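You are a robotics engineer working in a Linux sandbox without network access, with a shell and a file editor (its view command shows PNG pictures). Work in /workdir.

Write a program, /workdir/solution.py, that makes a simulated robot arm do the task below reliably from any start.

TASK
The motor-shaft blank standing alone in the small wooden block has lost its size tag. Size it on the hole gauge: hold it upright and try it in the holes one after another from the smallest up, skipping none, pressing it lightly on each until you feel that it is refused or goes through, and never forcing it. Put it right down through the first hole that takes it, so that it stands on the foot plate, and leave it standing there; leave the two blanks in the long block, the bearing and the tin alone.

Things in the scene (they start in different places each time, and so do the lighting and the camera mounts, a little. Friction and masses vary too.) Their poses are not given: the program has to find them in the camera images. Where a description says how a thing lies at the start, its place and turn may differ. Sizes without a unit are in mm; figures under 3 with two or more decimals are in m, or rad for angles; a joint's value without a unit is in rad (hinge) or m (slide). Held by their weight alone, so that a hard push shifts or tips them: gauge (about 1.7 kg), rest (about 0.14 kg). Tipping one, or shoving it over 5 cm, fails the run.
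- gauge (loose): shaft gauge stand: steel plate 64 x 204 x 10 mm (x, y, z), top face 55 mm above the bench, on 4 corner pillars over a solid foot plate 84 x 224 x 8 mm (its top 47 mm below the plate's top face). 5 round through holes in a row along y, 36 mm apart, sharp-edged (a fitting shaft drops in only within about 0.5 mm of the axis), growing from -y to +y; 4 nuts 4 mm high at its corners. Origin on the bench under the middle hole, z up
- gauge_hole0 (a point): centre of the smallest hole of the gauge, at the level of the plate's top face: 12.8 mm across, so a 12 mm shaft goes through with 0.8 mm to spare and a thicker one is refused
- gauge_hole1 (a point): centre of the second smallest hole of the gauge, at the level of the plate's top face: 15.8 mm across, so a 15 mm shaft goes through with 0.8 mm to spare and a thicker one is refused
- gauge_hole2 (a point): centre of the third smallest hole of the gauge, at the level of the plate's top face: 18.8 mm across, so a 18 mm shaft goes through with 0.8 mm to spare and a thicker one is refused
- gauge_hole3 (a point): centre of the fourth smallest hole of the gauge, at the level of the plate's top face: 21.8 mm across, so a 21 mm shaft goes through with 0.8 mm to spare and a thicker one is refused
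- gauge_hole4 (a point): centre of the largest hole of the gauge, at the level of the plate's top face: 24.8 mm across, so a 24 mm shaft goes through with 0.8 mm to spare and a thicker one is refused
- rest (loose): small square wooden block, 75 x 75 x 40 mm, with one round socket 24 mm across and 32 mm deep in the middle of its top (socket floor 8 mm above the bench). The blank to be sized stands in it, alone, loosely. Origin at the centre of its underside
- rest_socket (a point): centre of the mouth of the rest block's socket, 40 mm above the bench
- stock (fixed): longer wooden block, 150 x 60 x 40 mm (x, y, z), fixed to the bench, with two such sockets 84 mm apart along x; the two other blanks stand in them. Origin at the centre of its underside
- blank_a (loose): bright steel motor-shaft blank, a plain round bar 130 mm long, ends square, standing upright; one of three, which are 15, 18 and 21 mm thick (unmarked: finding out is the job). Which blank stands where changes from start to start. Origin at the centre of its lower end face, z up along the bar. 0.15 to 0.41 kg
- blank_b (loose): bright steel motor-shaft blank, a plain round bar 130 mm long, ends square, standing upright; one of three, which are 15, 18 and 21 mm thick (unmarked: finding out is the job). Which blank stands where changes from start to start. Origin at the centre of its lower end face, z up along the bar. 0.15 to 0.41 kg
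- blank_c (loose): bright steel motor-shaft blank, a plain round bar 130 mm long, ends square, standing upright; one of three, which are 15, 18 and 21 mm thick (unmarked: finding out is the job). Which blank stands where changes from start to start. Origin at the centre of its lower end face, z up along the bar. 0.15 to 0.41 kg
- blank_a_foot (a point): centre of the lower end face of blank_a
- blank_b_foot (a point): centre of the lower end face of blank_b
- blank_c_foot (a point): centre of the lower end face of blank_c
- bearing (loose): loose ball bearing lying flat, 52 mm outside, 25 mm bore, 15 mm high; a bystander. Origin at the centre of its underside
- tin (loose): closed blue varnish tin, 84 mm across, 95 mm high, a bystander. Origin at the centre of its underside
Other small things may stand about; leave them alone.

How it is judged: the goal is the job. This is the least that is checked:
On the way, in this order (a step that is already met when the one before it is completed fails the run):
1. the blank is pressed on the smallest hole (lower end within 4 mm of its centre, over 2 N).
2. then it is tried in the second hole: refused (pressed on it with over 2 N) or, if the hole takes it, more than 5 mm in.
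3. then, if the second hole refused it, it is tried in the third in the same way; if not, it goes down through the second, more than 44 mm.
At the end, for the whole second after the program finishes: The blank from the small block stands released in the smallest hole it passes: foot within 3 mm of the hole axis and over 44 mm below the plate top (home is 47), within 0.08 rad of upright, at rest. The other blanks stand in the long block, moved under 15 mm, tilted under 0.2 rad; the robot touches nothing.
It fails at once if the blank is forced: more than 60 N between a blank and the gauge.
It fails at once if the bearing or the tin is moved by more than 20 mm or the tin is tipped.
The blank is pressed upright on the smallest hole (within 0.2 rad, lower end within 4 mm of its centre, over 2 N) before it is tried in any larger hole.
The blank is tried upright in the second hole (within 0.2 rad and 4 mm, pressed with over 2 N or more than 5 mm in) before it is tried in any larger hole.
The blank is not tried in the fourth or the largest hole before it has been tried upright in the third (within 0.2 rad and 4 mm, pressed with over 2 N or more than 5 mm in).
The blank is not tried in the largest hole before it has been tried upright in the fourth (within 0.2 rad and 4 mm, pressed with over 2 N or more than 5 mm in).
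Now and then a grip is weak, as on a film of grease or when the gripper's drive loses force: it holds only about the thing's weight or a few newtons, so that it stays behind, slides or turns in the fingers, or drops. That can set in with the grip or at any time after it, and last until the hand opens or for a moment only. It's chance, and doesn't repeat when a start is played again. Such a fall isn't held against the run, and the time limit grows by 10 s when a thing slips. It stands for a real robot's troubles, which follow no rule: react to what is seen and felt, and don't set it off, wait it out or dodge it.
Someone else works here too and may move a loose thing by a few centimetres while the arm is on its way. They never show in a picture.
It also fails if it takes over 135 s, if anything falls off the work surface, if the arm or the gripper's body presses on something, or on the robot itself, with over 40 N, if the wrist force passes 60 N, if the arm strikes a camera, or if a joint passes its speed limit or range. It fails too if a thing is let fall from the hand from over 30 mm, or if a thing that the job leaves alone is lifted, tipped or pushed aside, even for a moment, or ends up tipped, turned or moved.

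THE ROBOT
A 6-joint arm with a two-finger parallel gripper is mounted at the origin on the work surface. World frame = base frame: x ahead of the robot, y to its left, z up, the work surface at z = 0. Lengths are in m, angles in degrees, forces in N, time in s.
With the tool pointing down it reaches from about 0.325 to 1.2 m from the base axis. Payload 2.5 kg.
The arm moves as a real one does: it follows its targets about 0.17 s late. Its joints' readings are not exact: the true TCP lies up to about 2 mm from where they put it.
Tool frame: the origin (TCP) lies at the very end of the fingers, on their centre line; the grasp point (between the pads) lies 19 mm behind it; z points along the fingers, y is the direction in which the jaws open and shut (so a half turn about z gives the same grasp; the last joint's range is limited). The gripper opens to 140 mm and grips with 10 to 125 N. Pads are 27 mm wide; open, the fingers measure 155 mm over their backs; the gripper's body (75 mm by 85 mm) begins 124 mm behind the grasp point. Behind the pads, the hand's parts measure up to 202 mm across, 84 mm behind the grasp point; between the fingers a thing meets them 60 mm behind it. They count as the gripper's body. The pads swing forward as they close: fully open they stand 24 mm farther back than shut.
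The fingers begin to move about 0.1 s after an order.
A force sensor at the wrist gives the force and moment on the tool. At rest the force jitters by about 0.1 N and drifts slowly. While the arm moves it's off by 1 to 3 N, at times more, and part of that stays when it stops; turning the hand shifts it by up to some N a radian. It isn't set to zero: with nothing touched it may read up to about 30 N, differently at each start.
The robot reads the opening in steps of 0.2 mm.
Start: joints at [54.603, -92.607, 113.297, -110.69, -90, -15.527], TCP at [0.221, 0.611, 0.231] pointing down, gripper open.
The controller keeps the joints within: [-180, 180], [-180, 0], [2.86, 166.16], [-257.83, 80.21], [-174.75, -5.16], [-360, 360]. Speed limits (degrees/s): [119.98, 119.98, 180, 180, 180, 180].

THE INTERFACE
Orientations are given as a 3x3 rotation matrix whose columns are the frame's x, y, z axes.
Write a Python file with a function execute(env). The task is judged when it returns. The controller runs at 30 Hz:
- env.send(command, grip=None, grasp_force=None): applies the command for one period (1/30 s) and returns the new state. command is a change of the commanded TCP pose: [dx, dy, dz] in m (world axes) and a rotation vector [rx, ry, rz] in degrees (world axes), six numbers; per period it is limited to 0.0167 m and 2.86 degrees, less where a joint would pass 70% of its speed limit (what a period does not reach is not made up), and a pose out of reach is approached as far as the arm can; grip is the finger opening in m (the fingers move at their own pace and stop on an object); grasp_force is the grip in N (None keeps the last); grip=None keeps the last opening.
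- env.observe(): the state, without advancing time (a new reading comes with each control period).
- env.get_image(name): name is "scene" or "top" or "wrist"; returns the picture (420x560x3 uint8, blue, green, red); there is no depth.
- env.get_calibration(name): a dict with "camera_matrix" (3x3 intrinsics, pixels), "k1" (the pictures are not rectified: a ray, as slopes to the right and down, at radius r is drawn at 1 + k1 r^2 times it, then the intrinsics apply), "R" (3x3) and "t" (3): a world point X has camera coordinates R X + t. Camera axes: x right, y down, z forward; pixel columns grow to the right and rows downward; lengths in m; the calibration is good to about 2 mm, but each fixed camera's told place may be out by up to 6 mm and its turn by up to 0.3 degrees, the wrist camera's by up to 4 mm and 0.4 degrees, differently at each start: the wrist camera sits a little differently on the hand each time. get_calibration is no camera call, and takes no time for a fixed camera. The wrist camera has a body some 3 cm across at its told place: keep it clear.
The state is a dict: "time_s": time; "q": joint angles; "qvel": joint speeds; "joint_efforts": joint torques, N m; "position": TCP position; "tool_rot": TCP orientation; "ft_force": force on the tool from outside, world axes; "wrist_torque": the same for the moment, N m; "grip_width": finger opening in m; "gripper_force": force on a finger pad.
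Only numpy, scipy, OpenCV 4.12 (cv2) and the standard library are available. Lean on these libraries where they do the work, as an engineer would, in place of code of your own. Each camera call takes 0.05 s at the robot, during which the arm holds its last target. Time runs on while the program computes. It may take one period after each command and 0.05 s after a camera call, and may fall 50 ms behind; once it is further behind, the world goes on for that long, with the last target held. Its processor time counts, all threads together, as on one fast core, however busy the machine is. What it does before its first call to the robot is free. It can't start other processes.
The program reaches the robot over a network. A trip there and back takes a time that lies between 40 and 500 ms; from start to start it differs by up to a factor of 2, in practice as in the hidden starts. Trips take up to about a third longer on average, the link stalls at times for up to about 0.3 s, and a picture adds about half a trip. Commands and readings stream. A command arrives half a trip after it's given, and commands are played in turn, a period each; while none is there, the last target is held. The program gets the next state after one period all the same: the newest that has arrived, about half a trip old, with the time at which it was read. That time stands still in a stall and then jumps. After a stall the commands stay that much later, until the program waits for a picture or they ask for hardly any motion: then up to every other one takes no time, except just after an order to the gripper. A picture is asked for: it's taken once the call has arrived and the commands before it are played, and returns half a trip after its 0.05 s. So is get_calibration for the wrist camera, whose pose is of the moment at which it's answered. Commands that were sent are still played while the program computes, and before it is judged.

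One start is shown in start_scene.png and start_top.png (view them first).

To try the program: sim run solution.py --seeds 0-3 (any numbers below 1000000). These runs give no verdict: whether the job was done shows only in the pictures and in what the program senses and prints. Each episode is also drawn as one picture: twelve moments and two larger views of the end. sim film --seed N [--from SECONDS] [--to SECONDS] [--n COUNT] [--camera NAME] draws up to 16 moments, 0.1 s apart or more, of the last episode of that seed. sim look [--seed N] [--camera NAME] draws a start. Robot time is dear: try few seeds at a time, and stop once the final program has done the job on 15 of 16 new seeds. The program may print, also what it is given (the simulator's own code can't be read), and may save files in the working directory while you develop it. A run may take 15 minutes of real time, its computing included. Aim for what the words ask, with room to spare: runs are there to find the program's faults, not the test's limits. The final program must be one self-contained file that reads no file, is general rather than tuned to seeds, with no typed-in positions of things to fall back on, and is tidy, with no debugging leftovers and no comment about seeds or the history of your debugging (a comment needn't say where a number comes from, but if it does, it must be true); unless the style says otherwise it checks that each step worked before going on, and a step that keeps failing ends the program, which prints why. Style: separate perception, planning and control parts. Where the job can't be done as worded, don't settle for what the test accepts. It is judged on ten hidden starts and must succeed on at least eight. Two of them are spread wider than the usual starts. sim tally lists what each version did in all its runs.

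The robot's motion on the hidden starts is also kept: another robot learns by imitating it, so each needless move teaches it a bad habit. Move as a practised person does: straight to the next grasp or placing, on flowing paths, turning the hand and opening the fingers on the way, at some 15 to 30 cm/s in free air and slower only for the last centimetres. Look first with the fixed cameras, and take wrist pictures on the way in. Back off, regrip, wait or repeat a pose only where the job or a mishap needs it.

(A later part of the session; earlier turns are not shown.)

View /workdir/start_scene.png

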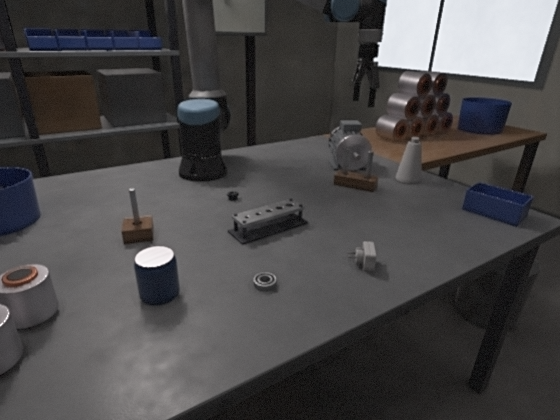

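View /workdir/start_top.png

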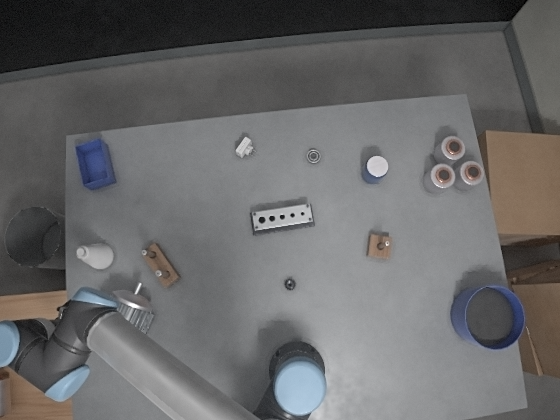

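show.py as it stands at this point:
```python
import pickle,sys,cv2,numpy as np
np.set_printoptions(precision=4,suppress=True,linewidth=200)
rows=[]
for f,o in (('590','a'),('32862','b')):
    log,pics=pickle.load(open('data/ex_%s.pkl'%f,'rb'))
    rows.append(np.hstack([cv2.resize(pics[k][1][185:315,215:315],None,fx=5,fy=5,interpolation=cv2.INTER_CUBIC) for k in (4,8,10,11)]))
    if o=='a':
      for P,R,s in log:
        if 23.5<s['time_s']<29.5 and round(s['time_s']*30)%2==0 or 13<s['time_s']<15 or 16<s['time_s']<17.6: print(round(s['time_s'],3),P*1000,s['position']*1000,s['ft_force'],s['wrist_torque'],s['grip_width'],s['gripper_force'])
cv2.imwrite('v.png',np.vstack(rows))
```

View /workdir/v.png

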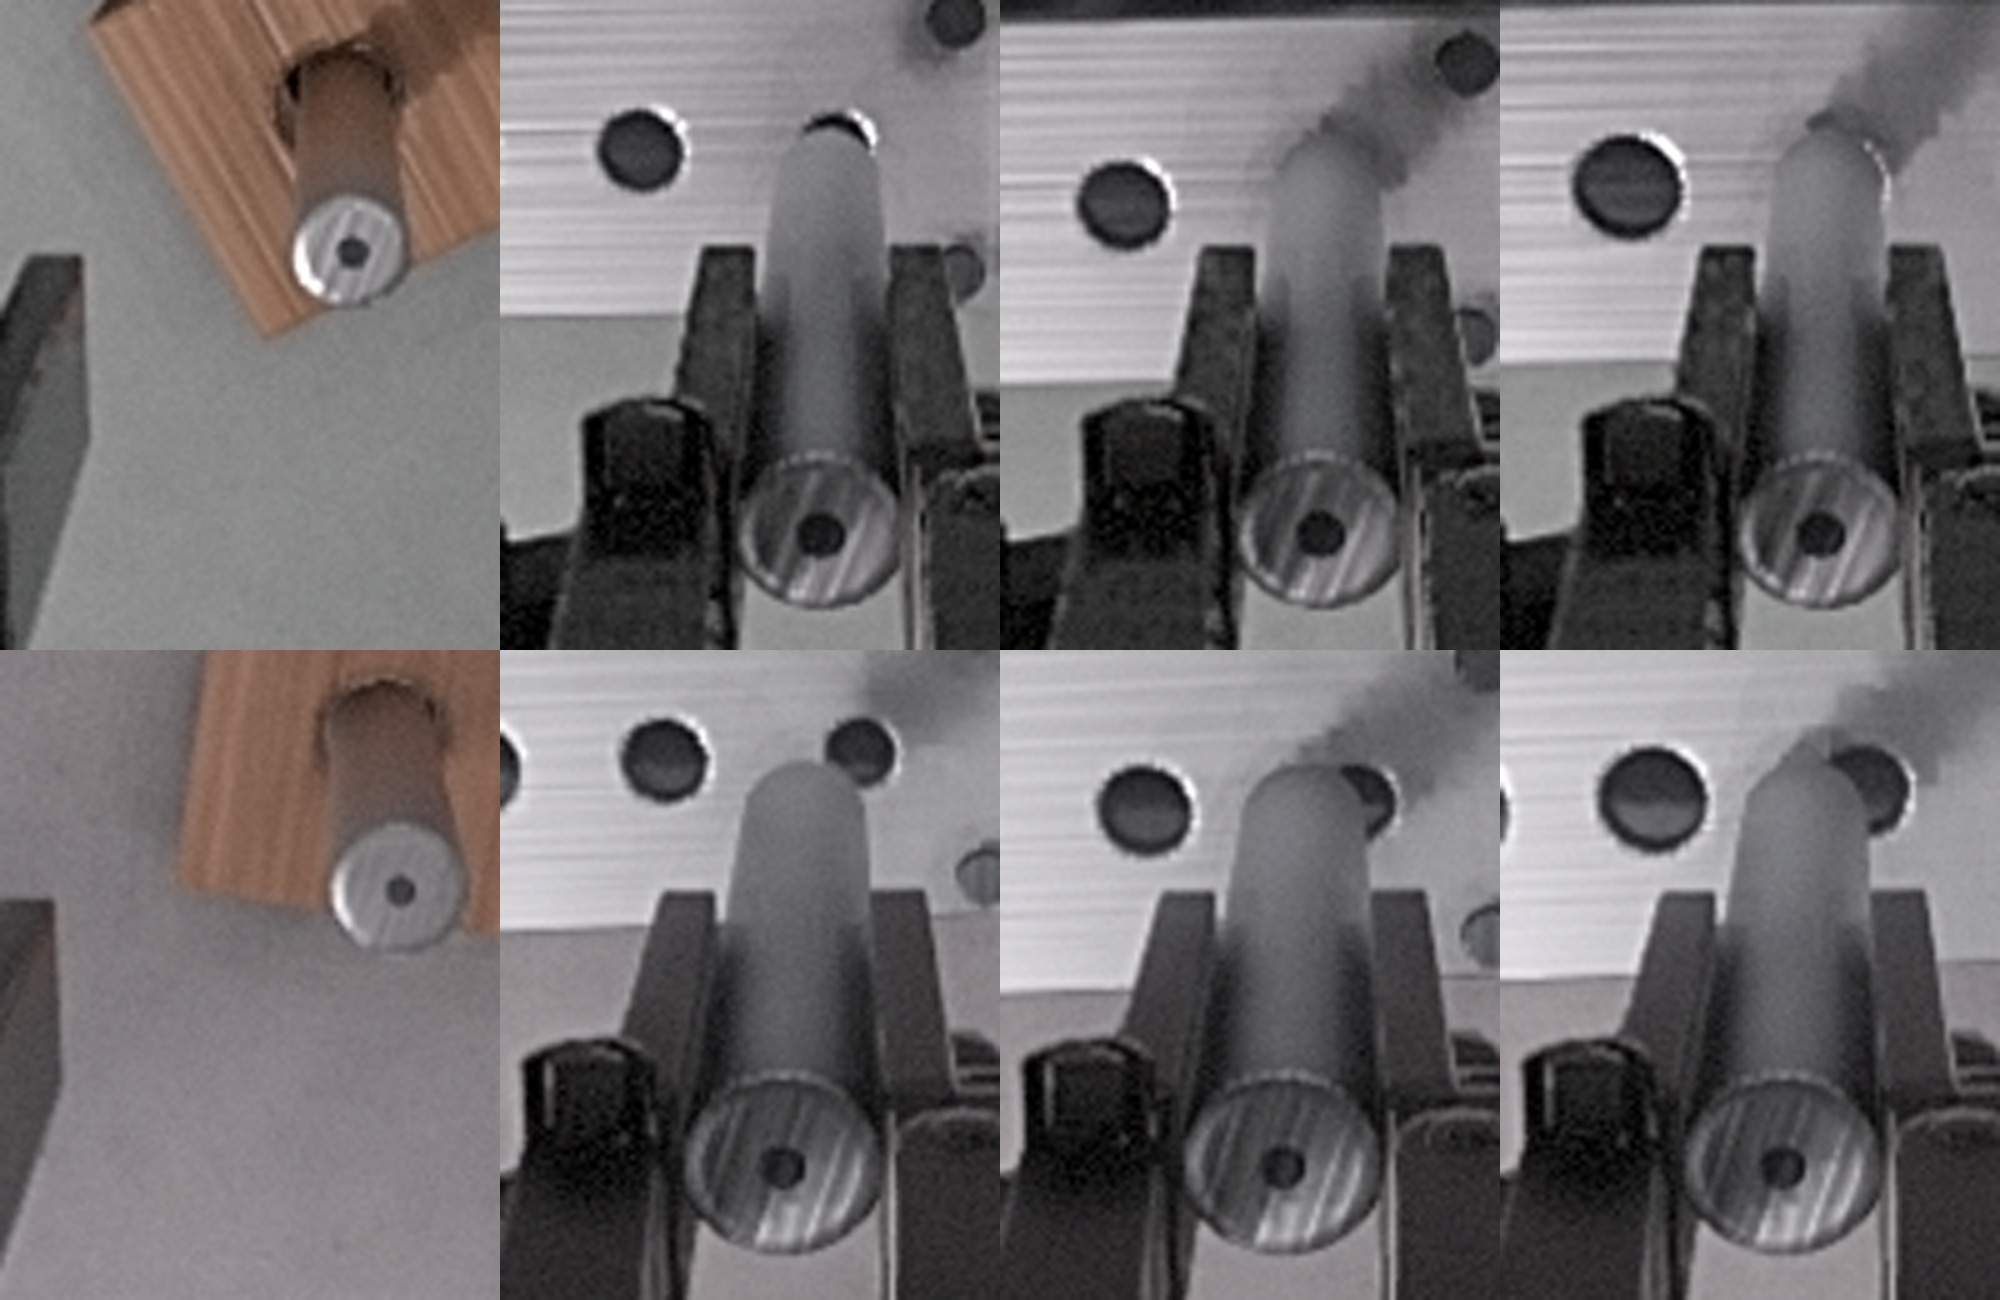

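```bash
cd /workdir; cat > show.py <<'E'
import pickle,sys,cv2,numpy as np
np.set_printoptions(precision=4,suppress=True,linewidth=250)
rows=[]
for f,o in (('590','a'),('32862','b')):
    log,pics=pickle.load(open('data/ex_%s.pkl'%f,'rb'))
    print(pics[3][2]['camera_matrix'],pics[3][2]['k1'], pics[3][2]['R']@pics[3][5]['tool_rot'])
    rows.append(cv2.resize(pics[11][1][175:265,115:335],None,fx=9,fy=9,interpolation=cv2.INTER_NEAREST))
    if o=='a': print(cv2.cvtColor(pics[11][1],cv2.COLOR_BGR2GRAY)[207:238,184:215])
cv2.imwrite('v.png',np.vstack(rows))
E
python3 show.py
```

View /workdir/v.png

```text
[[363.4003   0.     281.5832]
 [  0.     363.4003 210.2278]
 [  0.       0.       1.    ]] -0.09641598619741486 [[-0.0003  1.     -0.0004]
 [-0.9693 -0.0004 -0.2458]
 [-0.2458  0.0003  0.9693]]
[[175 173 172 176 174 175 177 178 179 177 178 178 181 179 183 183 181 180 179 179 180 181 183 179 183 183 183 185 184 182 183]
 [200 202 202 204 202 203 205 206 209 207 210 213 214 216 213 213 212 209 208 204 206 206 205 207 203 206 203 206 205 202 202]
 [196 198 194 196 195 199 197 198 200 198 205 211 208 207 209 207 205 206 204 203 199 187 186 187 184 188 188 189 190 184 186]
 [197 198 195 195 196 198 203 207 204 193 204 221 205 187 196 206 208 241 251 250 255 227 190 189 188 191 189 183 183 180 184]
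 [207 206 203 206 207 213 215 213 205 150 130 147 113  62  71 128 143 239 255 255 255 255 242 210 200 194 192 187 184 183 181]
 [199 201 201 205 208 209 187 165 165 114  36  33  26  12   7  18  22  66 100 129 207 255 255 255 234 197 189 185 184 186 184]
 [188 189 192 195 192 181 137  97  52  37  29  31  30  30  17  19   8   8   2   6  55 183 255 255 255 198 187 183 182 183 181]
 [193 194 198 192 154 125  94  51  39  47  54  42  44  45  46  40  46  41  31  31   8  35 127 237 251 241 212 183 178 177 177]
 [209 211 207 178 120  64  63  70  65  66  68  67  59  62  62  69  65  65  55  55  49  31  49 181 255 255 255 212 181 180 183]
 [211 203 187 141  66  41  63  71  73  64  60  60  66  61  65  70  71  62  59  55  55  46  31  66 181 251 255 254 210 201 202]
 [212 194 157 128  29  47  70  75  67  66  64  66  69  72  71  70  68  68  52  65  59  55  51  29  63 183 255 255 216 208 210]
 [200 185 134 105  34  54  72  76  73  80  77  83  74  74  81  73  71  78  71  78  70  65  60  50  33  90 233 237 192 169 170]
 [201 175 139  82  35  59  79  75  71  75  75  76  71  76  73  71  72  70  70  76  72  63  58  58  43  44 165 255 231 185 184]
 [218 180 141  50  31  59  80  80  80  79  74  77  79  74  73  77  79  76  76  75  74  73  73  61  55  40 115 255 245 202 196]
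 [214 195 117  32  33  65  91  89  81  81  81  82  81  83  81  79  81  77  80  82  74  75  78  64  61  54  71 207 208 187 184]
 [213 206 114  23  17  58  93  99  90  85  86  85  80  84  83  86  84  86  83  78  84  82  80  76  72  61  59 129 186 197 191]
 [224 214 106  22  32  58  96 107 100 100  92  92  99 102  97 100  97  95  89  92  85  94  88  84  78  75  63 116 198 211 202]
 [225 223 124  23  28  41  71 100  89  87  87  82  86  88  85  89  81  82  85  86  83  83  80  73  74  63  62 120 199 200 186]
 [207 205 149  43  25  29  60  94  93  90  92  89  86  86  80  92  86  82  91  85  82  88  83  77  76  70  62 138 198 192 184]
 [220 220 161  85  22  17  37  79  92 103 100  95  95  92  95  88  89  88  90  90  85  86  86  83  80  65  80 165 229 221 206]
 [230 230 187 135  69  14  24  41  69  97 100  96  90  85  88  79  88  86  78  86  85  77  84  84  74  70 109 167 214 212 203]
 [231 235 218 185 134  35  15  19  40  77  93  97  96  93  94  88  89  88  90  85  92  94  91  83  73  74 145 185 221 217 206]
 [233 233 218 194 164  76  13  14  29  42  70 102 104 102 102 100  94  97  96  94  96  95  96  82  65  80 164 211 226 212 200]
 [207 209 195 179 164 135  79  30  12  21  40  68  87  96 104 100  99  99  94 100  95  94  76  51  55 102 163 193 196 187 183]
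 [203 204 202 193 190 194 162  75  33  18  19  27  42  59  82  81  89  84  90  81  80  67  35  66 136 154 182 197 197 191 189]
 [216 216 215 211 214 208 185 136 102  56  20  23  27  29  44  38  53  50  53  33  27  30  53 102 195 198 197 204 201 196 194]
 [213 214 211 207 202 193 170 161 157 117  66  34  34  40  35  34  27  21  29  37  53  78 106 132 183 202 195 193 190 189 186]
 [209 208 205 201 195 192 187 180 175 151 123 112  98  66  54  41  46  48  62  76 103 146 160 171 188 191 186 186 187 185 181]
 [219 219 216 211 208 206 206 208 200 175 164 174 161 138 136 135 129 141 156 152 167 198 206 207 207 206 204 201 202 201 199]
 [231 232 232 229 224 226 229 228 227 219 216 215 216 212 215 214 212 217 217 210 214 223 220 216 216 214 212 211 210 209 208]
 [234 235 233 233 235 233 232 234 235 235 235 236 238 238 236 237 237 235 234 228 227 222 223 222 215 216 215 213 212 210 210]]
[[363.4003   0.     281.5832]
 [  0.     363.4003 210.2278]
 [  0.       0.       1.    ]] -0.09641598619741486 [[-0.0003  1.     -0.0004]
 [-0.9693 -0.0004 -0.2457]
 [-0.2457  0.0003  0.9693]]
```

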